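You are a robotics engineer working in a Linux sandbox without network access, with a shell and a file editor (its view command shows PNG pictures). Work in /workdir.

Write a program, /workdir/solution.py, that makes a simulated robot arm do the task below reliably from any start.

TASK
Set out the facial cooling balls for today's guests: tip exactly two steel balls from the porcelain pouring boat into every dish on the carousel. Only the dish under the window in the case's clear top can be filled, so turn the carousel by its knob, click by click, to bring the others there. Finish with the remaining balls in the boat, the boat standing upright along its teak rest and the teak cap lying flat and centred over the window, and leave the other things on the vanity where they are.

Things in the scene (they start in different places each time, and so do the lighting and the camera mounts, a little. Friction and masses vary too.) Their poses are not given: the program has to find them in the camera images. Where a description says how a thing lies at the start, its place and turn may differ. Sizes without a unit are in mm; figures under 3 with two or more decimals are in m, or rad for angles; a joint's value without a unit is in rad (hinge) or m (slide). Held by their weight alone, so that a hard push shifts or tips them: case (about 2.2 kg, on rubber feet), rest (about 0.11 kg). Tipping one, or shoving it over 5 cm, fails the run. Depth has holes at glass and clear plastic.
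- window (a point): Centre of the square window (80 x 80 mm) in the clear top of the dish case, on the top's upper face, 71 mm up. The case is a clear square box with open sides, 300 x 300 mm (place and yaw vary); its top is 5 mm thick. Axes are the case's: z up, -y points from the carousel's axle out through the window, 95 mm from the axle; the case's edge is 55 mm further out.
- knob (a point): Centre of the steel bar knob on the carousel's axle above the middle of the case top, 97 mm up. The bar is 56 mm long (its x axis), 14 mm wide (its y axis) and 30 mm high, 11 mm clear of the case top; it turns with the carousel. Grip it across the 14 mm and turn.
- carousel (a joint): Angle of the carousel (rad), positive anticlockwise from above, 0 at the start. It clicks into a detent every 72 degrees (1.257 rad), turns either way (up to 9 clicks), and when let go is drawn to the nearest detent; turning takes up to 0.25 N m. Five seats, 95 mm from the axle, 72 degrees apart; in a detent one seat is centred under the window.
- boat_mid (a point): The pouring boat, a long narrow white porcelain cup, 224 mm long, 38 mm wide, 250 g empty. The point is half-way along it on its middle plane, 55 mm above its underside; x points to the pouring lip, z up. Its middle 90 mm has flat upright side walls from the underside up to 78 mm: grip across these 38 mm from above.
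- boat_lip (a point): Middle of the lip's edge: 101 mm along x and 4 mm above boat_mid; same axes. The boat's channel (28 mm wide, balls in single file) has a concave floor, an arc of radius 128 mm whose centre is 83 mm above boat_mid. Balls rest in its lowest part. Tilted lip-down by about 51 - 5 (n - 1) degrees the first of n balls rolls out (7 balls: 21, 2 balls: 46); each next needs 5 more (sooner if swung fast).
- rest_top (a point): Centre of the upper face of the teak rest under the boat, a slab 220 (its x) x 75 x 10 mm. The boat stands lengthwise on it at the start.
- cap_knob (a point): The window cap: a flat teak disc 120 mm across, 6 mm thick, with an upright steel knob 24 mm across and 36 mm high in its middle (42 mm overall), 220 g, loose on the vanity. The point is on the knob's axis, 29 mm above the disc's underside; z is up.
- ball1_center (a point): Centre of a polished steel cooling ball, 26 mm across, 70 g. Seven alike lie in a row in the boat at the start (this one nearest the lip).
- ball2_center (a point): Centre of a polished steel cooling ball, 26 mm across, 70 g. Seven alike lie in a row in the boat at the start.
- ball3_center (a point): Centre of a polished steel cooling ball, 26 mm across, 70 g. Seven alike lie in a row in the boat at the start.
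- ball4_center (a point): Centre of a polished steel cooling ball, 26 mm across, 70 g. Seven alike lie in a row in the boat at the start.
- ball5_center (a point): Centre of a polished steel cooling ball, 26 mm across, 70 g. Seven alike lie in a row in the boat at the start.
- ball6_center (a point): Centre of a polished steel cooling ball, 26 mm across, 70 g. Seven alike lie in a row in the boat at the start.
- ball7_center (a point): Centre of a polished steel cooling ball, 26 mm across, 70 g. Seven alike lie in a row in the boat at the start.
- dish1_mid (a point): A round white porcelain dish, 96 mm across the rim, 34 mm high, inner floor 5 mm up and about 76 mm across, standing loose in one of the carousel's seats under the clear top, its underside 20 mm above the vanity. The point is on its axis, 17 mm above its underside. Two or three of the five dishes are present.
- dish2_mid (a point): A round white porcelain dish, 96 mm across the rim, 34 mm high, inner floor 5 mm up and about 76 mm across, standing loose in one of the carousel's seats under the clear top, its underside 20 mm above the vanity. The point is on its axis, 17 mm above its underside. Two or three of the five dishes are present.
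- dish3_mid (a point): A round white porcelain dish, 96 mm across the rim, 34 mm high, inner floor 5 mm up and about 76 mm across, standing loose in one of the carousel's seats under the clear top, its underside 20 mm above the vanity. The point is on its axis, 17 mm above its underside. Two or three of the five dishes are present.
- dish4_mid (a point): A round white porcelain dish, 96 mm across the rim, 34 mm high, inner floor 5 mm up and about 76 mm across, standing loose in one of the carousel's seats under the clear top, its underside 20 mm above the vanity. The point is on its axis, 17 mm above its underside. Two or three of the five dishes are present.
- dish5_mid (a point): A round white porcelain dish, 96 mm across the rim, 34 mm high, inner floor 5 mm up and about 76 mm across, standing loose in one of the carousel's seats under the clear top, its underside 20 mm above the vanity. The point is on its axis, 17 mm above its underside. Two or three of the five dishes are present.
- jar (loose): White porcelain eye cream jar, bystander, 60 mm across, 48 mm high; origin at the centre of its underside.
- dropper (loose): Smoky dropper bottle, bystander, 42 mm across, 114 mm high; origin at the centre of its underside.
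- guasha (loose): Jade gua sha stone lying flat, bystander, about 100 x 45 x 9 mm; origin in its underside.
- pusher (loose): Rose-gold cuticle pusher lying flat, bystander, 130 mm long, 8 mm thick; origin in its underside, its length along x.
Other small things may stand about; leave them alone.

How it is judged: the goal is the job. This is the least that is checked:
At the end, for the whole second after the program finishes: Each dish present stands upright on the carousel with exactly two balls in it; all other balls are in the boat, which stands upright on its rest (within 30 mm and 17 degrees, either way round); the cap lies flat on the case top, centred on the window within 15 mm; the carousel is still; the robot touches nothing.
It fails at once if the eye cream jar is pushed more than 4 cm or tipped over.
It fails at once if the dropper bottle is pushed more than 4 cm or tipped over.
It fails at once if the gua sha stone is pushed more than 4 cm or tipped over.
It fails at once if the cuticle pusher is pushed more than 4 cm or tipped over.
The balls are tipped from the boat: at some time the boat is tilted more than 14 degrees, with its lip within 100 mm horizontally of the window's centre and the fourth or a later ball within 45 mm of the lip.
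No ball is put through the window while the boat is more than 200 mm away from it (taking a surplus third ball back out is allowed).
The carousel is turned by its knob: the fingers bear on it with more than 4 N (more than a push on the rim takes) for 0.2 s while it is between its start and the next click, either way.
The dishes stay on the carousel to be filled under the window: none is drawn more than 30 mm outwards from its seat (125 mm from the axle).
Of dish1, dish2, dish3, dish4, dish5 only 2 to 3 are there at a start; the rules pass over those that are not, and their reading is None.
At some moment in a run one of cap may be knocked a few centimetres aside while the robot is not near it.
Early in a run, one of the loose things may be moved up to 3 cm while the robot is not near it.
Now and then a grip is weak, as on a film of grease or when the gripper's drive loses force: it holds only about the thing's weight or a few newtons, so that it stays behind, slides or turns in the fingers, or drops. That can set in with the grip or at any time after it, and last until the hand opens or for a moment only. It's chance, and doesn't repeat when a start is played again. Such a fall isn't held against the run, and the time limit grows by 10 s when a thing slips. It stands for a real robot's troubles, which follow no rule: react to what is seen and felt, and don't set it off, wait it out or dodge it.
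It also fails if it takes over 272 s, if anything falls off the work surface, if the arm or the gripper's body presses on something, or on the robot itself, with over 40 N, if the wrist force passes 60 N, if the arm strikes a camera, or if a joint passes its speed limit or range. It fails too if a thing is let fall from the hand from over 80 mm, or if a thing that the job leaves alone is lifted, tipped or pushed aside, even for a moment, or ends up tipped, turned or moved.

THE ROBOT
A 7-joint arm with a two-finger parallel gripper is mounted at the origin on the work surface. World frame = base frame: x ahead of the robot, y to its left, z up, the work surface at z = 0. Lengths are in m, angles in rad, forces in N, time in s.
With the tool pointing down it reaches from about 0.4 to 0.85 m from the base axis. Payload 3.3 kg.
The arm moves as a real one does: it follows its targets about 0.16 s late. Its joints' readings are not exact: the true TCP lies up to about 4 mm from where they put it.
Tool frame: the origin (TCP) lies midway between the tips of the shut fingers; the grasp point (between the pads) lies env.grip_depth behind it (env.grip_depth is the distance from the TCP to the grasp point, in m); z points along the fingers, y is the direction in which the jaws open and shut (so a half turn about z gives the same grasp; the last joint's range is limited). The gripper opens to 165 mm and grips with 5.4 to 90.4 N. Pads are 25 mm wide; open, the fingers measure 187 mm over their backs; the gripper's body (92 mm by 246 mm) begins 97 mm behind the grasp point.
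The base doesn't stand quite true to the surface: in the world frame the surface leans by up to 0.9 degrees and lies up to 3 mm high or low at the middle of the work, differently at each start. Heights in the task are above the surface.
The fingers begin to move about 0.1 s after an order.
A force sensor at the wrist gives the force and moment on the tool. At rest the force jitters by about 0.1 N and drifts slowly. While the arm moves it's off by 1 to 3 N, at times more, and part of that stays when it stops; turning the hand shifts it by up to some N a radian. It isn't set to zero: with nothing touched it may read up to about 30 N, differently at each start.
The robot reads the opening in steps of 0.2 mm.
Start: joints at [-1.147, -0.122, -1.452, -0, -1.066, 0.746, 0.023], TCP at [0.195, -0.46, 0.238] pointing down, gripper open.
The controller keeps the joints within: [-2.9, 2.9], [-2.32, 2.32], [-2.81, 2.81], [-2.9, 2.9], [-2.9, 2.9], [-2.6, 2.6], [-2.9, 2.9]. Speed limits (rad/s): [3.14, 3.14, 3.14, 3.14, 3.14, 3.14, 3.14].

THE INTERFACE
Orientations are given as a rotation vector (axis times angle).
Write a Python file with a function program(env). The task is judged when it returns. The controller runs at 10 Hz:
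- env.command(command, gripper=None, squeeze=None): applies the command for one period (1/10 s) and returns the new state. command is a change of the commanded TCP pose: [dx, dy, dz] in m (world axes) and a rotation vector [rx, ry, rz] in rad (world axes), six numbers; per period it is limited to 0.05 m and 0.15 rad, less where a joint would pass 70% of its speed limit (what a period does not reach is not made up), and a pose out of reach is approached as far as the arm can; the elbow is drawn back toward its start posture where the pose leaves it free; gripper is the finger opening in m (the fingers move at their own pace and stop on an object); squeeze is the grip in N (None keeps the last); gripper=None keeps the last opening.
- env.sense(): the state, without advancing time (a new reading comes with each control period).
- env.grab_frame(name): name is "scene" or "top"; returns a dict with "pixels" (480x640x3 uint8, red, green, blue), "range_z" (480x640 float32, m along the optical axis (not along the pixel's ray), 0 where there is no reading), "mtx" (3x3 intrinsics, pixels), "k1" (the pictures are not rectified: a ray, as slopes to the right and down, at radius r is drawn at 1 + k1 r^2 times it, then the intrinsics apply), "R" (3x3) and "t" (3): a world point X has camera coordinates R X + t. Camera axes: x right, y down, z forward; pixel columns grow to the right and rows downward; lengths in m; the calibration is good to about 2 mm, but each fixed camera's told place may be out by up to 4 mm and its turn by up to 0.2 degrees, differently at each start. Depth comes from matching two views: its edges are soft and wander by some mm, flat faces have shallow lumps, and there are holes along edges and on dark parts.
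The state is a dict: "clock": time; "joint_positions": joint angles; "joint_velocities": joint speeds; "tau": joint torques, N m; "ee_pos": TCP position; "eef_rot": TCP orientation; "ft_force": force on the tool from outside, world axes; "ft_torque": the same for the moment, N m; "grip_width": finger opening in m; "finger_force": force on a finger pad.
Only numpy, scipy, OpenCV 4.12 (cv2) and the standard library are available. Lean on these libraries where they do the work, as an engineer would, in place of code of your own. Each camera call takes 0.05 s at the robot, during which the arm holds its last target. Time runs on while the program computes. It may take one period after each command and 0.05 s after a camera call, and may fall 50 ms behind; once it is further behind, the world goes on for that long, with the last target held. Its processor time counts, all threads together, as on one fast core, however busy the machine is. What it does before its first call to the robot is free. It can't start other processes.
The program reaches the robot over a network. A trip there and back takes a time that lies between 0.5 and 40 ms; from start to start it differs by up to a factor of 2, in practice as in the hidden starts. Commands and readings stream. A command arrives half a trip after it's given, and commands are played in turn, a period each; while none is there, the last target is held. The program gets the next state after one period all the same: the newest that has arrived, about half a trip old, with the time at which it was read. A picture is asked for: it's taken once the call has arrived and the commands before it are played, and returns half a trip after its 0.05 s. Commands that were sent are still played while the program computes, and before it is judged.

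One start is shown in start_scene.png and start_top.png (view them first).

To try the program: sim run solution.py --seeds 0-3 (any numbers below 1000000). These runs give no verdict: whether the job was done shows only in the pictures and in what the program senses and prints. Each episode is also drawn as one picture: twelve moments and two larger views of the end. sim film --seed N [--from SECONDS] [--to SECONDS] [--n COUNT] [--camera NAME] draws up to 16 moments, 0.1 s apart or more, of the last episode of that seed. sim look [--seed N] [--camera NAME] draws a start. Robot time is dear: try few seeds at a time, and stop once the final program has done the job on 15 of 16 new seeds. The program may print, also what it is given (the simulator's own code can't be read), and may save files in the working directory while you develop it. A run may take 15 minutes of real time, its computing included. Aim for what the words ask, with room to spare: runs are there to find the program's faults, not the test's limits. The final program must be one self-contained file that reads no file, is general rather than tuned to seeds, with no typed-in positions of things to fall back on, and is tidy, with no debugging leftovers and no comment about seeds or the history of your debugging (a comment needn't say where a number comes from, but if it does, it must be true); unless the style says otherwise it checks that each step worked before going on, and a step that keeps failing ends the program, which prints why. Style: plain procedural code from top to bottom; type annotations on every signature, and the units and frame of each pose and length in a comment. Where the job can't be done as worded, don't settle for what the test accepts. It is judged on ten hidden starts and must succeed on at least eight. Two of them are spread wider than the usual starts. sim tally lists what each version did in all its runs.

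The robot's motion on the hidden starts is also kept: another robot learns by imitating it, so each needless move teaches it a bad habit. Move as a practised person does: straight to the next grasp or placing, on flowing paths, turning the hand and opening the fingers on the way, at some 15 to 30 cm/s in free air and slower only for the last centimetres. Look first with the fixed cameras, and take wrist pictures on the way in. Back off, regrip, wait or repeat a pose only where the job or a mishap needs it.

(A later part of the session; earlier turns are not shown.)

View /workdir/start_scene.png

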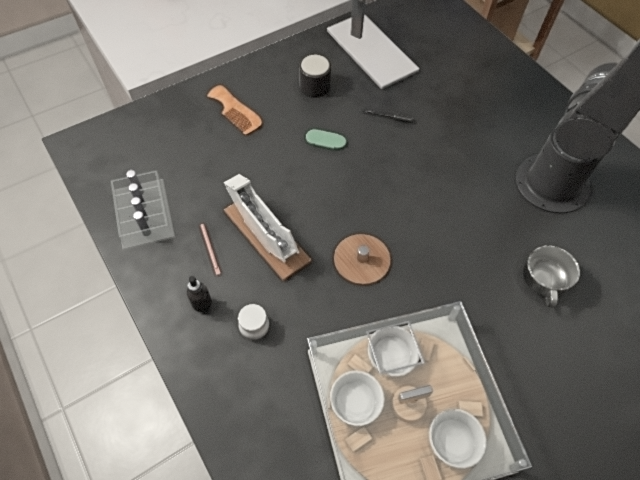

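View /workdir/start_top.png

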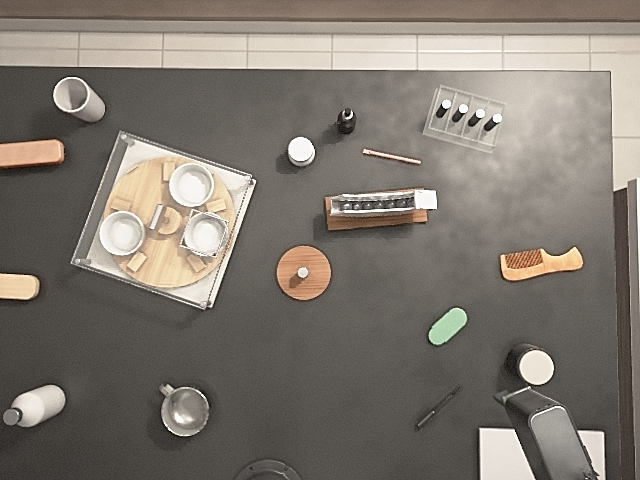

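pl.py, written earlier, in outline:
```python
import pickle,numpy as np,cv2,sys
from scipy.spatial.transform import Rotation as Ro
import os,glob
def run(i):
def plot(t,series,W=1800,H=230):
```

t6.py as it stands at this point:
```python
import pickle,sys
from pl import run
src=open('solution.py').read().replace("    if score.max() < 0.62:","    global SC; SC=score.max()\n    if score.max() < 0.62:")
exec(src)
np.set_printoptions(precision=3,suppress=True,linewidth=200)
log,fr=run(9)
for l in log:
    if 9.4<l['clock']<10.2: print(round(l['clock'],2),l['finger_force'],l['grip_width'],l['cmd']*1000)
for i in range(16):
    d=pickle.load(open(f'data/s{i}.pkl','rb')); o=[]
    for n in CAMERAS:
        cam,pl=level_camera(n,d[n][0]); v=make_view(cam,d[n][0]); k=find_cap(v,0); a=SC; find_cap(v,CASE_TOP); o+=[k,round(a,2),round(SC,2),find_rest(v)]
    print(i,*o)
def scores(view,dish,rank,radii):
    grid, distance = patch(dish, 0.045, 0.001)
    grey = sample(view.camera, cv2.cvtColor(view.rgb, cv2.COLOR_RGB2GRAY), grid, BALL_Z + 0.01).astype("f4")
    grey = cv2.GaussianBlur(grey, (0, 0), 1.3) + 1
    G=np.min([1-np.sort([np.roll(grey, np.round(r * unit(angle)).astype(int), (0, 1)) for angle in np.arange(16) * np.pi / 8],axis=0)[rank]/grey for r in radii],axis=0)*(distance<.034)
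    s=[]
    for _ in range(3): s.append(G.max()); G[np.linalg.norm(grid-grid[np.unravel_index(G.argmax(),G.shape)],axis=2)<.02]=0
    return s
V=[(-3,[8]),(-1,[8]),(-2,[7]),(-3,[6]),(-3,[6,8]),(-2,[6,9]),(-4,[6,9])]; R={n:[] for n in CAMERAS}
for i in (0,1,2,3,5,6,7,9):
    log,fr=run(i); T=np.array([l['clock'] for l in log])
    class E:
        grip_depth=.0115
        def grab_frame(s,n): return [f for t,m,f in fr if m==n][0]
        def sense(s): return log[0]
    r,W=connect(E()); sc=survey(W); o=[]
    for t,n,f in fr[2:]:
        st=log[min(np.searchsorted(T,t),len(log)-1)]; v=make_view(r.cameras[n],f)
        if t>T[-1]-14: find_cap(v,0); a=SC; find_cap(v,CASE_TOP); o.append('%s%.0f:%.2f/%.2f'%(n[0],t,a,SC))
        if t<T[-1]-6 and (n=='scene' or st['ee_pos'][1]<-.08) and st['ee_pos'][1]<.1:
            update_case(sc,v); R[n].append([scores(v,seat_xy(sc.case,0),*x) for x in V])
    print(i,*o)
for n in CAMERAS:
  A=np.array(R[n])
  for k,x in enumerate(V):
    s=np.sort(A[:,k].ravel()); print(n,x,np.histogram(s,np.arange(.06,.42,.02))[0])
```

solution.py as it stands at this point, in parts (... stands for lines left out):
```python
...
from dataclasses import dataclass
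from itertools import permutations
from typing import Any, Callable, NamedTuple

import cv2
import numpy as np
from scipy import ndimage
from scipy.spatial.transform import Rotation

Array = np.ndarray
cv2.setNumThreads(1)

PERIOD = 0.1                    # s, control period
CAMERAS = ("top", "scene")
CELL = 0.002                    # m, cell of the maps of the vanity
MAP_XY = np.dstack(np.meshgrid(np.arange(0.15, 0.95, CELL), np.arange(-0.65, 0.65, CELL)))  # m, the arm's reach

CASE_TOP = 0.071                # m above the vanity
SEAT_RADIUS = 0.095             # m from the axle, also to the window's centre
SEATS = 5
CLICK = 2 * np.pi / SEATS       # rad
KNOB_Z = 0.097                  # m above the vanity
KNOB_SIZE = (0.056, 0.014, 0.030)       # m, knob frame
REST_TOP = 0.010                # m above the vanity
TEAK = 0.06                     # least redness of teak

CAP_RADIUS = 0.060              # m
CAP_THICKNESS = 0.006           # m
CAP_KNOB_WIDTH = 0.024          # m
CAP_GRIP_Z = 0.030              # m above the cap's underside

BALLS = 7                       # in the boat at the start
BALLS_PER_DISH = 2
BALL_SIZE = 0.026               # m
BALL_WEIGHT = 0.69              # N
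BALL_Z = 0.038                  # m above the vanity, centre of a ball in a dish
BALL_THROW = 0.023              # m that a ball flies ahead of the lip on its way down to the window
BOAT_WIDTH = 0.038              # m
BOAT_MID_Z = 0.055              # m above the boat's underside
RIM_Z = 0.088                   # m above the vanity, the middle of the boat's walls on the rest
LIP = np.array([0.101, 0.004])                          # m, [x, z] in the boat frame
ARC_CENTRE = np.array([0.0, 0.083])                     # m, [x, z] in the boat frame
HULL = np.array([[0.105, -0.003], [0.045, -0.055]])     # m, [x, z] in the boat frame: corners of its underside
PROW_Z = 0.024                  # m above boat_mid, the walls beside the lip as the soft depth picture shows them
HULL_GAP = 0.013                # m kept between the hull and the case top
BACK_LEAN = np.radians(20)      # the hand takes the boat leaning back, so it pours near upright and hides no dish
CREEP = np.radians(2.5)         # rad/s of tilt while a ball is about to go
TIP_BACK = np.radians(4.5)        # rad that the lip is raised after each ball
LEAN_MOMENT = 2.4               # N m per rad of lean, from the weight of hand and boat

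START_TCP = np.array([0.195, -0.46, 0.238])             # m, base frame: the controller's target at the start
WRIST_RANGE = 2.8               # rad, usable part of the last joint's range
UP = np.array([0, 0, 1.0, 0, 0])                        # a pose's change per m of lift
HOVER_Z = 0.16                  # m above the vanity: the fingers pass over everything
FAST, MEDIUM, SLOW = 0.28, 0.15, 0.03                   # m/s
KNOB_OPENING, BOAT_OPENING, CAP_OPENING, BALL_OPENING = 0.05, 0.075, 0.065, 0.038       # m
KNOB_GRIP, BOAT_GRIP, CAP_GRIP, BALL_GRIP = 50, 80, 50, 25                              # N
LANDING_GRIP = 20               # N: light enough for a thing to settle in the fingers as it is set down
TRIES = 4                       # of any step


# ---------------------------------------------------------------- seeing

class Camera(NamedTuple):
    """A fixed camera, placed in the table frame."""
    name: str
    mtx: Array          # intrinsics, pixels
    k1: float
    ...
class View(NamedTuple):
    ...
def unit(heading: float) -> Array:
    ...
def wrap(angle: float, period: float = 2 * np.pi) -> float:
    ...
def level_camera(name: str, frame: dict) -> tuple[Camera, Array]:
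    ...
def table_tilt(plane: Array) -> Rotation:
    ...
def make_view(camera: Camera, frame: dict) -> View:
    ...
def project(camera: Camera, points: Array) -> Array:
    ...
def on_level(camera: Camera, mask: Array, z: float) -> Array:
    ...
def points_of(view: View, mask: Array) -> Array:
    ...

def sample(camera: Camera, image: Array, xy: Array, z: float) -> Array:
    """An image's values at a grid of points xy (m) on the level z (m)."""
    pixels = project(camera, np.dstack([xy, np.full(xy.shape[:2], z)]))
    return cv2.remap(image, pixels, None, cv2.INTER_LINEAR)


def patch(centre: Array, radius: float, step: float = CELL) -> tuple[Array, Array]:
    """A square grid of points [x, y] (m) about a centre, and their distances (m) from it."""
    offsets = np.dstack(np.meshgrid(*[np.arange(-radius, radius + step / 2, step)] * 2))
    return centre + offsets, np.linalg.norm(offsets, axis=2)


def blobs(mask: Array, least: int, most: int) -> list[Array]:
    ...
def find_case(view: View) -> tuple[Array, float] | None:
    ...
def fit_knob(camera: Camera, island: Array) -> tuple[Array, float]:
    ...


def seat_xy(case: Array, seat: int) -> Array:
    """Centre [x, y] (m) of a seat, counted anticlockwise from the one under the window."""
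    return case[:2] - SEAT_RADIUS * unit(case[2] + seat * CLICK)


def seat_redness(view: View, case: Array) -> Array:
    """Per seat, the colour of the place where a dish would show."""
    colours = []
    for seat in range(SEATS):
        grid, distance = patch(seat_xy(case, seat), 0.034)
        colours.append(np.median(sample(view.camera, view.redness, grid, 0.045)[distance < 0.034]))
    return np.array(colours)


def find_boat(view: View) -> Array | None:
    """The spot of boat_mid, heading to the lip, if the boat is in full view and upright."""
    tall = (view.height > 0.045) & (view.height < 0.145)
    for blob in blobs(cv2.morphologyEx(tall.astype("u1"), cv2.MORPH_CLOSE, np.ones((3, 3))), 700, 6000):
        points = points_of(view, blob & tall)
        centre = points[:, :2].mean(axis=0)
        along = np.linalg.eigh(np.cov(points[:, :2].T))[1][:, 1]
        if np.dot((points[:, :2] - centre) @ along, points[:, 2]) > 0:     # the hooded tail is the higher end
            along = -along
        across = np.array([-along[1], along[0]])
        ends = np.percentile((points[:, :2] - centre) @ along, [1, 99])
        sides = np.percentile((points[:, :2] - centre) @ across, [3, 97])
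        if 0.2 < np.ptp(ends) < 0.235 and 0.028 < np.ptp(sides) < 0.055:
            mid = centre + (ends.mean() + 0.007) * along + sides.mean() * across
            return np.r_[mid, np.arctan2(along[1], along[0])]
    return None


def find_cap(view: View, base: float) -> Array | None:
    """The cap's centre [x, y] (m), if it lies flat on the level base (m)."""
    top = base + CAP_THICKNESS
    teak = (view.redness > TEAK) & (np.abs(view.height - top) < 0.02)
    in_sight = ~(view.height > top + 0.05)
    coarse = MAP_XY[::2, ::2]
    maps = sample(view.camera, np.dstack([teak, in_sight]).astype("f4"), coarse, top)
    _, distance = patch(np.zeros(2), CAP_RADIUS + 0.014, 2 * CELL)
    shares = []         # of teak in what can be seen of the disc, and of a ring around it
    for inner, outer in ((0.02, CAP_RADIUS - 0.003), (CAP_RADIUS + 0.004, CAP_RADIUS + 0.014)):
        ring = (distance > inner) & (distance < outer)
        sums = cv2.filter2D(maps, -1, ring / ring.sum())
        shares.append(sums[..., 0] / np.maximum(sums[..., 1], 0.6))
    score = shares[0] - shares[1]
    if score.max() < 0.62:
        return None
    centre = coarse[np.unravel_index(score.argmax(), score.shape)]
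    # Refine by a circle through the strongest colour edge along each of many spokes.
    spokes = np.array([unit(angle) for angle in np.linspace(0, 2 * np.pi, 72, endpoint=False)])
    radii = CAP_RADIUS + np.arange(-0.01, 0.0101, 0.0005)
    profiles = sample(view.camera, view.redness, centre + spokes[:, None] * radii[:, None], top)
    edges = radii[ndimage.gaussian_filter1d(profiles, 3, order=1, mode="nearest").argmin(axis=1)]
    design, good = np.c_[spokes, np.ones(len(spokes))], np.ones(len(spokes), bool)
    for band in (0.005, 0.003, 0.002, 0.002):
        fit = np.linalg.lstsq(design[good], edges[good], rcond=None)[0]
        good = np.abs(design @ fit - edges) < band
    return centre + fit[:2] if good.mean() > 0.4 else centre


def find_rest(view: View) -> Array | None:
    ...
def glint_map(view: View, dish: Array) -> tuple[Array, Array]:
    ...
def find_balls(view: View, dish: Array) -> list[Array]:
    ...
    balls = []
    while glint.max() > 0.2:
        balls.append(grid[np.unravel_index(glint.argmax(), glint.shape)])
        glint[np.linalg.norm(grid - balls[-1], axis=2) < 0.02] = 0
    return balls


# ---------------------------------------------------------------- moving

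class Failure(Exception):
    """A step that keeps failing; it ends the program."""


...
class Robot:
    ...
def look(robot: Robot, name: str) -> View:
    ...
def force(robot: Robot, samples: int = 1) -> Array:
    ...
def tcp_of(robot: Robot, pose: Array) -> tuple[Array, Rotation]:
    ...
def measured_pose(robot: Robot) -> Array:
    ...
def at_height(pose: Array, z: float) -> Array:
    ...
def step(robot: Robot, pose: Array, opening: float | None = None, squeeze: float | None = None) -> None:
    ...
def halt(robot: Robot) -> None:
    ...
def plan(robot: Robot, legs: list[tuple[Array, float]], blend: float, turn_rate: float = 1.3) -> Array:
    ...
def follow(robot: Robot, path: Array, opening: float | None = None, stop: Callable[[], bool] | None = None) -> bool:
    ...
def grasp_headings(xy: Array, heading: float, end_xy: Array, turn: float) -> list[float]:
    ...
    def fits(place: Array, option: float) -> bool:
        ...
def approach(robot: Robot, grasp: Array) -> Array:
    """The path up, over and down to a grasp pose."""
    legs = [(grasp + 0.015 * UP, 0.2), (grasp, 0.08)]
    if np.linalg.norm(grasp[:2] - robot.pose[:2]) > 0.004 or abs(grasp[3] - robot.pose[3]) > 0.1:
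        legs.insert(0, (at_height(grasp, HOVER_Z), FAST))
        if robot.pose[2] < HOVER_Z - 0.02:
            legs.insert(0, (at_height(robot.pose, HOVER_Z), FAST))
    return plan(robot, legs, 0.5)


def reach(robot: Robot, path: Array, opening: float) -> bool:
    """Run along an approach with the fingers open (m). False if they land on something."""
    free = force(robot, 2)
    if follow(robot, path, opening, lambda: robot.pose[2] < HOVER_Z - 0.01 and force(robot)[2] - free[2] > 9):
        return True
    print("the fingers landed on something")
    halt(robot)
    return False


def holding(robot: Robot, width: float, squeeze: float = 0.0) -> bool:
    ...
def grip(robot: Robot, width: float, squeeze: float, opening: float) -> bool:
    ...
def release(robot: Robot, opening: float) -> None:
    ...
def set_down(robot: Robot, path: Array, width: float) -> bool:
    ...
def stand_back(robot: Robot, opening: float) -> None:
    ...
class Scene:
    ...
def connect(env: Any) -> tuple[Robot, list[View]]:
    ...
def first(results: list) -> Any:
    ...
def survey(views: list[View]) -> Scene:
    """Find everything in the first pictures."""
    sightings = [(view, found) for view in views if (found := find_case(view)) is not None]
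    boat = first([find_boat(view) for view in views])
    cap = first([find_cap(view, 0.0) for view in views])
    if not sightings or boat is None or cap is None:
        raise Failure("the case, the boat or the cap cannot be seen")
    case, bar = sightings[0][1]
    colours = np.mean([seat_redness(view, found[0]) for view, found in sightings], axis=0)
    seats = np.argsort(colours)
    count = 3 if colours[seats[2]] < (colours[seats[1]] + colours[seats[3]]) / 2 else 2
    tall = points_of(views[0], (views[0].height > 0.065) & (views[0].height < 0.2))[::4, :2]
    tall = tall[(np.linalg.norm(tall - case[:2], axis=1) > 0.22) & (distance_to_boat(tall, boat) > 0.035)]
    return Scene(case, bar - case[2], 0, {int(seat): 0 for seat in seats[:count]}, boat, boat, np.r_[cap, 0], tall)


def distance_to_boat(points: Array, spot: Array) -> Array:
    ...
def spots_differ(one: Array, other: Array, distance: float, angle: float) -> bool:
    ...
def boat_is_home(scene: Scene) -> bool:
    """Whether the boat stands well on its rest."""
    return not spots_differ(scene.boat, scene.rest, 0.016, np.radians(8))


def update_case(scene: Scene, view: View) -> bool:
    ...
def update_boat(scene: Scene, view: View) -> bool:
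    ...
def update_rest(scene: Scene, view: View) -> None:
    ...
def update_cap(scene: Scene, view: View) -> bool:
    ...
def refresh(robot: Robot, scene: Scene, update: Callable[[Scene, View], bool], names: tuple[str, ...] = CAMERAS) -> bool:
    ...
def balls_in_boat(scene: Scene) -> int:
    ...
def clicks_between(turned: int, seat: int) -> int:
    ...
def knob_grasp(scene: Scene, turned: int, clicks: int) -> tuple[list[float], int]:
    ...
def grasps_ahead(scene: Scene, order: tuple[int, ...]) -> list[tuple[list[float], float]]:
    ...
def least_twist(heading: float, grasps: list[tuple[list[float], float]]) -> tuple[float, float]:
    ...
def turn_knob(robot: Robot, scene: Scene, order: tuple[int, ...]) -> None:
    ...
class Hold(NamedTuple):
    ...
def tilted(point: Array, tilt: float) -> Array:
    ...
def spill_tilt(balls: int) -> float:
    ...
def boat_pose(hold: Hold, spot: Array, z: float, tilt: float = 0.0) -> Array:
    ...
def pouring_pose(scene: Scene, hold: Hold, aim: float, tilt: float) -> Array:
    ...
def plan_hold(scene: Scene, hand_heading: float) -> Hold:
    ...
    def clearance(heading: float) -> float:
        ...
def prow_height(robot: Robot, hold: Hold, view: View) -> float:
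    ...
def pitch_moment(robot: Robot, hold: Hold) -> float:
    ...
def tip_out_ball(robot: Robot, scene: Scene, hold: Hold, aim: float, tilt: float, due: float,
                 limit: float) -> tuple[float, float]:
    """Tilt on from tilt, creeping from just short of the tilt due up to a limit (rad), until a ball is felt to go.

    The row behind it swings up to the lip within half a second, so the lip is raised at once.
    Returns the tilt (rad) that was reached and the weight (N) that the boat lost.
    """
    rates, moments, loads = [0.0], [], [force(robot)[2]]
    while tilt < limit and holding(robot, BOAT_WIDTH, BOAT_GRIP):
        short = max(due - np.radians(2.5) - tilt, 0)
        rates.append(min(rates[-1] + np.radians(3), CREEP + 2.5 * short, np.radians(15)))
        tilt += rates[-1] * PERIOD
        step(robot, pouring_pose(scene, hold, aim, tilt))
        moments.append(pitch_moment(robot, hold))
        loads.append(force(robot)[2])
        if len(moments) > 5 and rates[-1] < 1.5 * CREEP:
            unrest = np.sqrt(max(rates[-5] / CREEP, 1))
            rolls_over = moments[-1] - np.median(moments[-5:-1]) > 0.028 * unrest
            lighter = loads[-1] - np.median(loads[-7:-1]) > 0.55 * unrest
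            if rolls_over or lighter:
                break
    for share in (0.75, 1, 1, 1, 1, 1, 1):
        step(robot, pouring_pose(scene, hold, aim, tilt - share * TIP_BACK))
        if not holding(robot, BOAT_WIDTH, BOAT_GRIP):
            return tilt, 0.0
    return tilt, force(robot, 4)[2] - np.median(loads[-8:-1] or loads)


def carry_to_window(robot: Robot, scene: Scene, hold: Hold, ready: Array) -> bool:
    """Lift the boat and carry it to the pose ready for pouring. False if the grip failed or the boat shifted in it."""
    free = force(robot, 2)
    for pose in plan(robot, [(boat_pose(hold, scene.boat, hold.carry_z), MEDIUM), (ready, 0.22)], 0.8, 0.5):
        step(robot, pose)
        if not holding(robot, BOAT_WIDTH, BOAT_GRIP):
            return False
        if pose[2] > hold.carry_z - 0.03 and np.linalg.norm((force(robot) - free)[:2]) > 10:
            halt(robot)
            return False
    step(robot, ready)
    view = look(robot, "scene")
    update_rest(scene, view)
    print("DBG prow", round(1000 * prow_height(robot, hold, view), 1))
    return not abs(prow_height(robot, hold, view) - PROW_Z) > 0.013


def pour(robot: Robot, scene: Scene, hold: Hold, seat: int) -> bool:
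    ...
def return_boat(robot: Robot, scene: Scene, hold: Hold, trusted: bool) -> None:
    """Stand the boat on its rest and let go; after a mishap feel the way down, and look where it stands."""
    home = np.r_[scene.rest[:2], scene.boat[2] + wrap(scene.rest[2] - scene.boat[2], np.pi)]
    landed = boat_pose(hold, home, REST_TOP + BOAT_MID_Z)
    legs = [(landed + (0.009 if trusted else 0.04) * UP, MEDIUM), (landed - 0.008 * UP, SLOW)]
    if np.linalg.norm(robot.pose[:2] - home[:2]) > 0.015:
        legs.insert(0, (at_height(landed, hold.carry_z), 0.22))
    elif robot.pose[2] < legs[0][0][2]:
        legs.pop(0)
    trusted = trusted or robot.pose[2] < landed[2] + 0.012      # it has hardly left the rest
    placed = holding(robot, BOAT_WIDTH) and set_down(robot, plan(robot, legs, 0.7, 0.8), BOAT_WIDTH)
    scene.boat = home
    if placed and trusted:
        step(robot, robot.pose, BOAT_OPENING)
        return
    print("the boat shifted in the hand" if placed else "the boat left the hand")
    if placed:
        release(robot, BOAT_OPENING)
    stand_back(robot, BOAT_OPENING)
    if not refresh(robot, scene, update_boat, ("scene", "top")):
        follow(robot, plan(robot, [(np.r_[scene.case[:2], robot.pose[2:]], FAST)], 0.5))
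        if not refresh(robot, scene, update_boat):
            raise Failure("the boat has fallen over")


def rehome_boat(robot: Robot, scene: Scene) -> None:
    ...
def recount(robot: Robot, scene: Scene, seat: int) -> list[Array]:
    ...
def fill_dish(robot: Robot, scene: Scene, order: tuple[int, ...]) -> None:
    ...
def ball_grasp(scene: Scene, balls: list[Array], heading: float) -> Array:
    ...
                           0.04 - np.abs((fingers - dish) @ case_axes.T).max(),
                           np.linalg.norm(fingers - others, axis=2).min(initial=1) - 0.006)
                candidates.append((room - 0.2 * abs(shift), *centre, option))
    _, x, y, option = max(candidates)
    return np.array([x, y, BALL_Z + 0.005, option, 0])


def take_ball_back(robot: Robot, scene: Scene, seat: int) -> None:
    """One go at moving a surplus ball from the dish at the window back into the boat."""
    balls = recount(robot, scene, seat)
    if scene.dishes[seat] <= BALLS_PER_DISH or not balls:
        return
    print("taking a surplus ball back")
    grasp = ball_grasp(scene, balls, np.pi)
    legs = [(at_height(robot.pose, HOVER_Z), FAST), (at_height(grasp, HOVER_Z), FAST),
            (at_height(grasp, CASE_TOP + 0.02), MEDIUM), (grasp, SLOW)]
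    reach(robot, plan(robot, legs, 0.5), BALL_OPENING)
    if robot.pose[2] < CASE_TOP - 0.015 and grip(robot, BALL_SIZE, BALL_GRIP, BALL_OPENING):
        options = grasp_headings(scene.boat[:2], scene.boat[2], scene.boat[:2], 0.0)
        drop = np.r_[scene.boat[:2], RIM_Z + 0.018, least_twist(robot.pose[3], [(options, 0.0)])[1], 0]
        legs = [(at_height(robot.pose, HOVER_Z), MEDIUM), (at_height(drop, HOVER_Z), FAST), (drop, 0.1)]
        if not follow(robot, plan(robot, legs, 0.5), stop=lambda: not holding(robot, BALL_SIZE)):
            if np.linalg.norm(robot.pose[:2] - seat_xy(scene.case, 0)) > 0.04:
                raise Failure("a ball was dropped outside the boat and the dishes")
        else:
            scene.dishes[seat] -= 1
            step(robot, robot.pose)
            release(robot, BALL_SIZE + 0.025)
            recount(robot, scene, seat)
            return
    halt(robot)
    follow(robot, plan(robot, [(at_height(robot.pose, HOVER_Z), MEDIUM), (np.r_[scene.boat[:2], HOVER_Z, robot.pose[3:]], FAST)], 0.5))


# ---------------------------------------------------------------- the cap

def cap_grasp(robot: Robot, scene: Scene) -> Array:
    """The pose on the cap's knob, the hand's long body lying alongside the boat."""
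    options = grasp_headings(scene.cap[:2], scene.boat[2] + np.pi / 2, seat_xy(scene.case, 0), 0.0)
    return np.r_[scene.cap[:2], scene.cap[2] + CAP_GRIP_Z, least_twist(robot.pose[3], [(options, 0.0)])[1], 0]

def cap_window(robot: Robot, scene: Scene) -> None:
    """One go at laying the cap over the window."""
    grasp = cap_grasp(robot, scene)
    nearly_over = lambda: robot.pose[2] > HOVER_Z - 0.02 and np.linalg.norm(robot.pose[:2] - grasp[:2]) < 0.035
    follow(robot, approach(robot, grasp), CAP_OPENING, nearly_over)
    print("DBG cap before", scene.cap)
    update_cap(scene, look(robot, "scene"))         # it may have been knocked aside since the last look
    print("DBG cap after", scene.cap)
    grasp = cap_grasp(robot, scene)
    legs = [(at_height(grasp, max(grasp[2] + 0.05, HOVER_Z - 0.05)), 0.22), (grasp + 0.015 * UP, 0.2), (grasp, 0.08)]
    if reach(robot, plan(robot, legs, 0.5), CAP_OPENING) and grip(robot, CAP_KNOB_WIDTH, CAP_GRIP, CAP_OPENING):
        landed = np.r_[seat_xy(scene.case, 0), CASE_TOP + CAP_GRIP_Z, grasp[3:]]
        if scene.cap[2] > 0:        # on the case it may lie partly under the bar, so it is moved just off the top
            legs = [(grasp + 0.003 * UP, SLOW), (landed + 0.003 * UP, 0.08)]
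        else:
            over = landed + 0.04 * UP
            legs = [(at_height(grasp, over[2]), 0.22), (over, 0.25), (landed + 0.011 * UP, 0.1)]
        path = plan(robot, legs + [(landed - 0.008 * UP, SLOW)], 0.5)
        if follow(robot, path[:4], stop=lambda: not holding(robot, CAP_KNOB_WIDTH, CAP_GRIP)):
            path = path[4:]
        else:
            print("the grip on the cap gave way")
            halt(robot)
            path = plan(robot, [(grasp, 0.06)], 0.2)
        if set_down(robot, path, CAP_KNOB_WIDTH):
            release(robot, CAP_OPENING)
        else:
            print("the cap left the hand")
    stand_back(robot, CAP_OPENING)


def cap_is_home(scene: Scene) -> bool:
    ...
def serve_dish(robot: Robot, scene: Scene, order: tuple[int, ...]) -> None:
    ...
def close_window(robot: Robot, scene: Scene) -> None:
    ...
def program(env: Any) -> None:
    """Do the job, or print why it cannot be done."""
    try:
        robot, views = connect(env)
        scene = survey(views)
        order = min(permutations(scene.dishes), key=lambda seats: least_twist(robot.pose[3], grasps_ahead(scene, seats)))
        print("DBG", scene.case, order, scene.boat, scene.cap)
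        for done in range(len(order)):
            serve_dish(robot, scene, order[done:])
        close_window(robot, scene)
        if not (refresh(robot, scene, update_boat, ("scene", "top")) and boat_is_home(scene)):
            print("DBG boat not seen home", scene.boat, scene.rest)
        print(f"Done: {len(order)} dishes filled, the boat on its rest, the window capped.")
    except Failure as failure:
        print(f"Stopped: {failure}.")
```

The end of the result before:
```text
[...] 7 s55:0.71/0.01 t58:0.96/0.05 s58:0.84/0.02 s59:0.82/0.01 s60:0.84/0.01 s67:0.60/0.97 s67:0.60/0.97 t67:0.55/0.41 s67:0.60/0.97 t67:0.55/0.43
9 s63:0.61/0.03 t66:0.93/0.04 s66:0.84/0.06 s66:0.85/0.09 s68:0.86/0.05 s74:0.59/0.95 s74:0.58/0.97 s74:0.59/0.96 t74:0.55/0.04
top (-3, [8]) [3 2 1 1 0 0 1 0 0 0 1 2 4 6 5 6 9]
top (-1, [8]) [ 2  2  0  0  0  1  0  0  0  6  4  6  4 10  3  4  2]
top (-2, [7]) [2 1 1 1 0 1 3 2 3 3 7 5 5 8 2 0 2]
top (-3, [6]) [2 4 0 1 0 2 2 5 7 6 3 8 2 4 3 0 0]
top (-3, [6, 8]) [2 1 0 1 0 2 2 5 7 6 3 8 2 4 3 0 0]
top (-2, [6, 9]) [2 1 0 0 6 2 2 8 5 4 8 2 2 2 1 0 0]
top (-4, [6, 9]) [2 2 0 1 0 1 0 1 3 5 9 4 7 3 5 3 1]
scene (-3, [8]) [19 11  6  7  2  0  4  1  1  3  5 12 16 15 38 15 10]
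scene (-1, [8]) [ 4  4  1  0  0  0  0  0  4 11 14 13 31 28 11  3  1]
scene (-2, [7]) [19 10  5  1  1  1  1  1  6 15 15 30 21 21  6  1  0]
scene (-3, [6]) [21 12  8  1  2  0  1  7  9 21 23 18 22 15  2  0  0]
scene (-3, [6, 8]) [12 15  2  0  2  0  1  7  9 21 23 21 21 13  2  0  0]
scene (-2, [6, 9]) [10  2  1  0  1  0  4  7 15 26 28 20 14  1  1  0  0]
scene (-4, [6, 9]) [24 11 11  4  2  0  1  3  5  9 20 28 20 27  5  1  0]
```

```bash
cd /workdir; cat > rep.py <<'E'
def rep(f,*pairs):
    s=open(f).read()
    for a,b in pairs:
        assert s.count(a)==1,(f,a,s.count(a)); s=s.replace(a,b)
    open(f,'w').write(s)
def between(f,a,b,new):
    s=open(f).read(); i=s.index(a); j=s.index(b,i) if b else len(s); open(f,'w').write(s[:i]+new+s[j:])
E
python3 - <<'E'
from rep import *
between('b_see.py','def find_cap',None,'''def fit_cap_rim(view: View, centre: Array, top: float) -> tuple[Array, float]:
    """Refine the cap's centre [x, y] by its colour edge on the level top (m); also the share of the rim found."""
    spokes = np.array([unit(angle) for angle in np.linspace(0, 2 * np.pi, 72, endpoint=False)])
    radii = CAP_RADIUS + np.arange(-0.012, 0.0121, 0.0005)
    profiles = sample(view.camera, view.redness, centre + spokes[:, None] * radii[:, None], top)
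    falls = -ndimage.gaussian_filter1d(np.nan_to_num(profiles), 3, order=1, mode="nearest")
    edges = radii[falls.argmax(axis=1)] - CAP_RADIUS
    clear = falls.max(axis=1) > 0.4 * np.percentile(falls.max(axis=1), 80)
    shift = least_squares(lambda xy: (spokes @ xy - edges) * clear, np.zeros(2), loss="cauchy", f_scale=0.0015).x
    return centre + shift, np.mean(clear & (np.abs(spokes @ shift - edges) < 0.0025))


def find_cap(view: View, base: float) -> Array | None:
    """The cap's centre [x, y] (m), if it lies flat on the level base (m); part of it may be hidden."""
    top = base + CAP_THICKNESS
    teak = (view.redness > TEAK) & (np.abs(view.height - top) < 0.02)
    in_sight = ~(view.height > top + 0.05)
    maps = np.nan_to_num(sample(view.camera, np.dstack([teak, in_sight]).astype("f4"), MAP_XY, top))
    _, distance = patch(np.zeros(2), CAP_RADIUS + 0.014, CELL)
    shares = []         # of teak in what can be seen of the disc, and of a ring around it
    for inner, outer in ((0.02, CAP_RADIUS - 0.003), (CAP_RADIUS + 0.004, CAP_RADIUS + 0.014)):
        ring = (distance > inner) & (distance < outer)
        sums = cv2.filter2D(maps, -1, ring / ring.sum())
        shares.append(sums[..., 0] / np.maximum(sums[..., 1], 0.6))
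    score = shares[0] - shares[1]
    while score.max() > 0.5:
        peak = MAP_XY[np.unravel_index(score.argmax(), score.shape)]
        centre, rim = fit_cap_rim(view, peak, top)
        if rim > 0.5 or score.max() > 0.75:         # the rest scores up to 0.6, but is not round
            return centre
        score[np.linalg.norm(MAP_XY - peak, axis=2) < CAP_RADIUS] = 0
    return None


def find_rest(view: View) -> Array | None:
    """The rest's spot (heading modulo pi), if it lies bare and in full view."""
    for blob in blobs((view.redness > TEAK) & (np.abs(view.height - REST_TOP) < 0.025), 1500, 9000):
        outline = on_level(view.camera, blob, REST_TOP - 0.002).astype("f4")
        centre, sides, angle = cv2.minAreaRect(outline)
        bare = np.std(outline @ unit(np.radians(angle + 90 * (sides[1] < sides[0])))) < 0.3 * min(sides)
        if bare and 0.216 < max(sides) < 0.236 and 0.072 < min(sides) < 0.089:
            return np.r_[centre, np.radians(angle + 90 * (sides[1] > sides[0]))]
    return None


def find_balls(view: View, dish: Array) -> list[Array]:
    """Places [x, y] (m) of the balls in the dish centred at dish (m): highlights that outshine a ring around them."""
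    grid, distance = patch(dish, 0.045, 0.001)
    level = BALL_Z + 0.01
    grey = sample(view.camera, cv2.cvtColor(view.rgb, cv2.COLOR_RGB2GRAY).astype("f4"), grid, level)
    grey = cv2.GaussianBlur(np.nan_to_num(grey), (0, 0), 1.3) + 1
    ring = cv2.circle(np.zeros((17, 17), "u1"), (8, 8), 8, 1)
    hidden = ndimage.binary_dilation(sample(view.camera, view.height, grid, level) > CASE_TOP + 0.01, iterations=4)
    glint = (1 - cv2.dilate(grey, ring) / grey) * ((distance < 0.034) & ~hidden)
    balls = []
    while glint.max() > 0.16:
        balls.append(grid[np.unravel_index(glint.argmax(), glint.shape)])
        glint[np.linalg.norm(grid - balls[-1], axis=2) < 0.02] = 0
    return balls
''')
between('b_see.py','def seat_redness','def find_boat','''def seat_redness(view: View, case: Array) -> Array:
    """Per seat, how much redder than the whitest seat it is; NaN for a seat outside the picture."""
    colours = np.full(SEATS, np.nan)
    for seat in range(SEATS):
        grid, distance = patch(seat_xy(case, seat), 0.034, 0.002)
        values = sample(view.camera, view.redness, grid, 0.045)[distance < 0.034]
        if np.isfinite(values).mean() > 0.5:
            colours[seat] = np.nanmedian(values)
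    return colours - np.nanmin(colours)


''')
rep('b_see.py',("step: float = CELL","spacing: float"),("radius + step / 2, step)","radius + spacing / 2, spacing)"),
('''on the level z (m)."""
    pixels''','''on the level z (m); NaN outside the picture."""
    pixels'''),("cv2.INTER_LINEAR)","cv2.INTER_LINEAR, borderValue=(np.nan,) * 4)"))
rep('a_head.py',("CELL = 0.002 ","CELL = 0.004 "),("from scipy.spatial","from scipy.optimize import least_squares\nfrom scipy.spatial"),("0.05, 0.075, 0.065, 0.038 ","0.05, 0.07, 0.065, 0.038  "),("TEAK = 0.06 ","TEAK = 0.06  "))
rep('c_move.py',('''    legs = [(grasp + 0.015 * UP, 0.2), (grasp, 0.08)]
    if np.linalg.norm(grasp[:2] - robot.pose[:2]) > 0.004 or abs(grasp[3] - robot.pose[3]) > 0.1:
        legs.insert(0, (at_height(grasp, HOVER_Z), FAST))
        if robot.pose[2] < HOVER_Z - 0.02:
            legs.insert(0, (at_height(robot.pose, HOVER_Z), FAST))
''','''    if np.linalg.norm(grasp[:3] - robot.pose[:3]) < 0.012 and abs(grasp[3] - robot.pose[3]) < 0.1:
        return plan(robot, [(grasp, 0.08)], 0.1)
    legs = [(at_height(grasp, HOVER_Z), FAST), (grasp + 0.015 * UP, 0.2), (grasp, 0.08)]
    if robot.pose[2] < HOVER_Z - 0.02:
        legs.insert(0, (at_height(robot.pose, HOVER_Z), FAST))
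'''),("free[2] > 9","free[2] > 7"),("to a grasp pose.","to a grasp pose, unless the hand is there already."))
rep('d_task.py',("colours = np.mean(","colours = np.nanmean("),("0.016, np.radians(8)","0.018, np.radians(8)"),
('''    if not refresh(robot, scene, update_boat, ("scene", "top")):
        follow''','''    if not refresh(robot, scene, update_boat):
        follow'''),
('''        if not holding(robot, BOAT_WIDTH, BOAT_GRIP):
            return False
        if pose[2]''','''        if not holding(robot, BOAT_WIDTH, BOAT_GRIP):
            print("the grip on the boat gave way")
            return False
        if pose[2]'''),
('''np.linalg.norm(robot.pose[:2] - grasp[:2]) < 0.035''','''np.linalg.norm(robot.pose[:2] - grasp[:2]) < 0.02'''),
('''    update_cap(scene, look(robot, "scene"))         # it may have been knocked aside since the last look
    print("DBG cap after", scene.cap)
    grasp = cap_grasp(robot, scene)
    legs = [(at_height(grasp, max(grasp[2] + 0.05, HOVER_Z - 0.05)), 0.22), (grasp + 0.015 * UP, 0.2), (grasp, 0.08)]
''','''    seen = update_cap(scene, look(robot, "scene"))      # it may have been knocked aside since the last look
    print("DBG cap after", seen, scene.cap)
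    grasp = cap_grasp(robot, scene)
    legs = [(at_height(grasp, max(grasp[2] + 0.05, HOVER_Z - 0.05)), 0.22)]
    legs += [(grasp + 0.015 * UP, 0.2), (grasp, 0.08)] if seen else [(grasp + 0.036 * UP, MEDIUM), (grasp, SLOW)]
'''),
('''        if not (refresh(robot, scene, update_boat, ("scene", "top")) and boat_is_home(scene)):
            print("DBG boat not seen home", scene.boat, scene.rest)
''','''        if not refresh(robot, scene, update_boat):
            print("the boat is hidden from both cameras; it was last felt to land on its rest")
        print("DBG boat", scene.boat - scene.rest)
        rehome_boat(robot, scene)
'''))
between('d_task.py','def take_ball_back','# ------------------------------------------------------------'+'---- the cap','''def take_ball_back(robot: Robot, scene: Scene, seat: int) -> None:
    """One go at moving a surplus ball from the dish at the window back into the boat."""
    balls = recount(robot, scene, seat)
    if scene.dishes[seat] <= BALLS_PER_DISH or not balls:
        return
    print("taking a surplus ball back")
    grasp = ball_grasp(scene, balls, np.pi)
    legs = [(at_height(robot.pose, HOVER_Z), FAST), (at_height(grasp, HOVER_Z), FAST),
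            (at_height(grasp, CASE_TOP + 0.02), MEDIUM), (grasp, SLOW)]
    reach(robot, plan(robot, legs, 0.5), BALL_OPENING)
    held = robot.pose[2] < CASE_TOP - 0.015 and grip(robot, BALL_SIZE, BALL_GRIP, BALL_OPENING)
    options = grasp_headings(scene.boat[:2], scene.boat[2], scene.boat[:2], 0.0)
    drop = np.r_[scene.boat[:2], RIM_Z + 0.018, least_twist(robot.pose[3], [(options, 0.0)])[1], 0]
    legs = [(at_height(robot.pose, HOVER_Z), MEDIUM), (at_height(drop, HOVER_Z), FAST), (drop, 0.1)]
    for pose in plan(robot, legs, 0.5):
        step(robot, pose)
        if held and not holding(robot, BALL_SIZE):
            held = False
            if np.linalg.norm(measured_pose(robot)[:2] - seat_xy(scene.case, 0)) > 0.04:
                raise Failure("a ball was dropped outside the boat and the dishes")
    step(robot, drop)
    release(robot, KNOB_OPENING)
    scene.dishes[seat] -= held
    recount(robot, scene, seat)


''')
E
cat a_head.py b_see.py c_move.py d_task.py > solution.py
cat > t6.py <<'E'
import pickle,sys,time
from pl import run
src=open('solution.py').read().replace("        if rim > 0.5","        SC.append((round(float(score.max()),2),round(float(rim),2)))\n        if rim > 0.5")
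exec(src)
np.set_printoptions(precision=4,suppress=True,linewidth=200)
for i in range(16):
    d=pickle.load(open(f'data/s{i}.pkl','rb')); o=[]
    for n in CAMERAS:
        SC=[];cam,pl=level_camera(n,d[n][0]); v=make_view(cam,d[n][0]); t=time.process_time(); k=find_cap(v,0); t=time.process_time()-t; o+=[k,SC,find_rest(v),seat_redness(v,find_case(v)[0]).round(2)]
    print(i,*o,round(t,3))
for i in (0,1,2,3,5,6,7,9):
    log,fr=run(i); T=np.array([l['clock'] for l in log])
    class E:
        grip_depth=.0115
        def grab_frame(s,n): return [f for t,m,f in fr if m==n][0]
        def sense(s): return log[0]
    r,W=connect(E()); sc=survey(W); o=[]; b=[]; rs=[]
    for t,n,f in fr[2:]:
        st=log[min(np.searchsorted(T,t),len(log)-1)]; v=make_view(r.cameras[n],f)
        if t>T[-1]-14: SC=[]; ok=update_cap(sc,v); o.append('%s%.0f:%d%s'%(n[0],t,ok,SC))
        if t<T[-1]-6 and (n=='scene' or st['ee_pos'][1]<-.08) and st['ee_pos'][1]<.1:
            update_case(sc,v); b.append(n[0]+str(len(find_balls(v,seat_xy(sc.case,0))))); x=find_rest(v)
            if x is not None: rs.append(((x-sc.boat)[:2]*1000).round().tolist())
    print(i,*o); print('   ',*b); print('   ',*rs)
E
OMP_NUM_THREADS=1 python3 t6.py
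```

```text
0 [ 0.4572 -0.2636] [(0.96, 0.43)] None [0.14 0.09 0.   0.   0.06] None [(0.73, 0.4), (0.6, 0.22), (0.53, 0.21)] [ 0.5607 -0.1443  1.6837] [0.12 0.08 0.   0.   0.08] 0.049
1 [ 0.4031 -0.1331] [(0.96, 0.43)] None [0.16 0.01 0.12 0.   0.09] [ 0.4086 -0.1366] [(0.86, 0.39)] [ 0.5884 -0.2866  1.5853] [0.13 0.   0.1  0.   0.09] 0.032
2 [ 0.4333 -0.2862] [(0.92, 0.43)] None [0.19 0.01 0.   0.1  0.11] [ 0.4233 -0.2915] [(0.78, 0.39)] None [0.14 0.   0.   0.11 0.11] 0.032
3 [ 0.5137 -0.1769] [(0.95, 0.44)] None [0.02 0.07 0.   0.08 0.01] [ 0.5168 -0.1743] [(0.84, 0.43)] None [0.   0.09 0.   0.09 0.  ] 0.036
4 [ 0.4465 -0.2977] [(0.96, 0.43)] None [0.01 0.   0.11 0.01 0.1 ] [ 0.4497 -0.291 ] [(0.81, 0.4)] [ 0.5912 -0.3284  1.5885] [0.   0.   0.09 0.   0.08] 0.036
5 [ 0.4367 -0.3302] [(0.96, 0.49)] None [0.12 0.01 0.09 0.   0.07] [ 0.4413 -0.3299] [(0.86, 0.43)] [ 0.6361 -0.149   1.7004] [0.11 0.   0.09 0.   0.09] 0.036
6 [ 0.4622 -0.069 ] [(0.95, 0.46)] None [0.04 0.11 0.12 0.   0.01] [ 0.4712 -0.0673] [(0.88, 0.43)] [ 0.5758 -0.3282  1.8719] [0.01 0.08 0.09 0.   0.  ] 0.032
7 [ 0.4341 -0.1713] [(0.96, 0.46)] [ 0.591  -0.315   1.5722] [0.01 0.   0.08 0.1  0.01] [ 0.4352 -0.1669] [(0.83, 0.43)] [ 0.591  -0.3125  1.5859] [0.  0.  0.1 0.1 0. ] 0.032
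8 [ 0.4404 -0.2004] [(0.97, 0.42)] None [0.   0.   0.12 0.13 0.  ] [ 0.4475 -0.2007] [(0.93, 0.92)] [ 0.6733 -0.111   1.4027] [0.  0.  0.1 0.1 0. ] 0.03
9 [ 0.4652 -0.1324] [(0.95, 0.42)] None [0.19 0.01 0.15 0.   0.  ] [ 0.4583 -0.1293] [(0.85, 0.43)] [ 0.5878 -0.2414  1.5151] [0.14 0.   0.11 0.   0.  ] 0.035
10 [ 0.4293 -0.0818] [(0.93, 0.42)] None [0.15 0.13 0.01 0.   0.  ] [ 0.4284 -0.0725] [(0.8, 0.4)] [ 0.5405 -0.1791  1.3645] [0.13 0.11 0.   0.   0.  ] 0.028
11 [ 0.4939 -0.1252] [(0.93, 0.44)] None [0.13 0.01 0.02 0.12 0.  ] [ 0.4992 -0.1264] [(0.93, 0.47)] [ 0.6242 -0.2436  1.559 ] [0.12 0.   0.   0.11 0.  ] 0.03
12 [ 0.3796 -0.2264] [(0.92, 0.43)] None [0.01 0.13 0.   0.13 0.  ] [ 0.3823 -0.2262] [(0.8, 0.4)] [ 0.5696 -0.2155  1.7427] [0.  0.1 0.  0.1 0. ] 0.029
13 [ 0.4414 -0.1143] [(0.95, 0.42)] None [0.02 0.01 0.12 0.   0.09] [ 0.4388 -0.1133] [(0.88, 0.47)] [ 0.6339 -0.2295  1.6071] [0.   0.   0.11 0.   0.11] 0.03
14 [ 0.3633 -0.287 ] [(0.95, 0.4)] None [0.01 0.12 0.   0.14 0.14] [ 0.3675 -0.284 ] [(0.8, 0.39)] [ 0.5729 -0.2093  1.8388] [0.   0.09 0.   0.09 0.1 ] 0.031
15 [ 0.4404 -0.1895] [(0.97, 0.46)] None [0.17 0.   0.01 0.13 0.12] [ 0.4449 -0.1907] [(0.84, 0.4)] [ 0.5829 -0.2061  1.4251] [0.13 0.   0.   0.09 0.09] 0.038
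0 s40:1[(0.78, 0.42)] s42:0[(0.71, 0.42), (0.66, 0.22), (0.6, 0.25)] t45:0[(0.54, 0.19)] s45:0[(0.72, 0.42)] s45:0[(0.66, 0.43)] t45:0[(0.55, 0.19)] s53:1[(0.6, 0.21), (0.98, 0.78)] s53:1[(0.6, 0.24), (0.98, 0.78)] t53:0[(0.55, 0.18)]
    s0 s0 s0 s0 s1 s2 t2 s2 s0 s0 s1 s2 t2 s2 s2 t2
   
1 s45:0[(0.62, 0.18), (0.61, 0.18), (0.59, 0.22)] t48:1[(0.96, 0.42)] s48:1[(0.84, 0.39)] s48:1[(0.83, 0.39)] s57:1[(0.59, 0.21), (0.91, 0.85)] s57:1[(0.58, 0.21), (0.93, 0.83)] t57:0[(0.56, 0.17)]
    s0 s0 s0 s1 s2 t2 s2 s0 s0 s1 s2 t2 s2 s2
    [1.0, 4.0] [1.0, 8.0] [1.0, 8.0] [1.0, 7.0] [2.0, 8.0]
2 s41:0[(0.73, 0.49), (0.62, 0.17), (0.6, 0.25)] s43:1[(0.82, 0.4)] t47:1[(0.94, 0.43)] s47:1[(0.8, 0.44)] s47:1[(0.8, 0.46)] s52:0[(0.7, 0.46)] s53:0[(0.71, 0.5)] t53:0[(0.58, 0.44)]
    s0 s0 s1 s2 t2 s2 s0 s0 s0 s1 s2
   
3 s56:0[(0.71, 0.4), (0.61, 0.26), (0.61, 0.18), (0.6, 0.28)] t59:1[(0.97, 0.44)] s59:1[(0.81, 0.4)] s59:1[(0.82, 0.4)] s67:1[(0.6, 0.22), (0.97, 0.82)] s67:1[(0.6, 0.28), (0.96, 0.83)] t67:0[(0.56, 0.21)]
    s0 s0 s1 s2 t2 s2 s0 s0 s1 s2 t2 s2 s0 s0 s1 s2 t2 s2 s2
    [3.0, -3.0] [3.0, -4.0] [3.0, -4.0] [3.0, -4.0] [3.0, -4.0] [3.0, -4.0] [3.0, -4.0] [3.0, -4.0] [3.0, -4.0]
5 t46:1[(0.84, 0.54)] s46:0[] s47:0[] s48:1[(0.83, 0.51)] s52:1[(0.85, 0.49)] s52:1[(0.85, 0.49)] s59:1[(0.6, 0.22), (0.98, 0.82)] s59:1[(0.6, 0.22), (0.98, 0.83)] s59:1[(0.6, 0.19), (0.99, 0.82)] t59:0[(0.55, 0.21)]
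    s0 s0 s1 s2 t2 s2 s0 s0 t0 s0 s0 s0 s1 s2 t2 s1 s1 s1 s1 s1
    [0.0, 4.0] [1.0, 4.0] [0.0, 4.0] [-0.0, 5.0] [-0.0, 4.0] [-1.0, 4.0] [-1.0, 2.0] [-0.0, 2.0] [-0.0, 3.0] [0.0, 4.0] [1.0, 4.0] [0.0, 4.0] [-0.0, 4.0]
6 s59:0[(0.63, 0.17), (0.62, 0.19), (0.59, 0.22)] s62:0[(0.63, 0.15), (0.61, 0.21), (0.59, 0.24)] t65:1[(0.92, 0.42)] s65:1[(0.9, 0.54)] s66:1[(0.9, 0.51)] s67:1[(0.9, 0.49)] s73:1[(0.59, 0.22), (0.53, 0.19), (0.98, 0.82)] s73:1[(0.58, 0.22), (0.55, 0.19), (0.97, 0.85)] s73:1[(0.58, 0.22), (0.55, 0.18), (0.97, 0.85)] t73:1[(0.56, 0.19), (0.79, 0.5)]
    s0 s0 s1 s2 t2 s2 s0 s0 s1 s2 t2 s2 s0 s0 s1 t1 s1 s1 s0 s2 t2 s2 s2
    [6.0, 4.0] [1.0, -6.0] [2.0, 3.0] [-0.0, 3.0] [4.0, 3.0] [1.0, 3.0]
7 s55:0[(0.71, 0.33), (0.62, 0.18), (0.61, 0.17), (0.6, 0.22)] t58:1[(0.96, 0.43)] s58:1[(0.84, 0.4)] s59:1[(0.82, 0.43)] s60:1[(0.84, 0.42)] s67:1[(0.6, 0.22), (0.52, 0.18), (0.97, 0.86)] s67:1[(0.6, 0.22), (0.52, 0.17), (0.97, 0.9)] t67:0[(0.55, 0.21)] s67:1[(0.6, 0.22), (0.51, 0.22), (0.97, 0.89)] t67:0[(0.55, 0.21)]
    s0 s0 s1 s2 t2 s2 s0 s0 s1 s2 t2 s2 s0 s0 s1 s2 t2 s2 s2 s2
    [-6.0, -0.0] [-6.0, 0.0] [-6.0, 0.0] [-6.0, 0.0] [-6.0, 0.0] [-6.0, 0.0] [-6.0, 0.0] [-6.0, 0.0] [-6.0, 0.0]
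9 s63:0[(0.61, 0.19), (0.59, 0.22), (0.51, 0.19)] t66:1[(0.93, 0.4)] s66:1[(0.84, 0.42)] s66:1[(0.85, 0.4)] s68:1[(0.86, 0.42)] s74:1[(0.59, 0.22), (0.5, 0.18), (0.95, 0.83)] s74:1[(0.58, 0.22), (0.97, 0.82)] s74:1[(0.59, 0.22), (0.96, 0.85)] t74:0[(0.55, 0.22)]
    s0 t0 s0 s0 s0 s1 s2 t2 s2 s0 s0 s1 s1 s2 t2 s2 s0 s0 s1 s1 t2 s1 s1 s1
    [-2.0, -7.0] [-0.0, -1.0]
```

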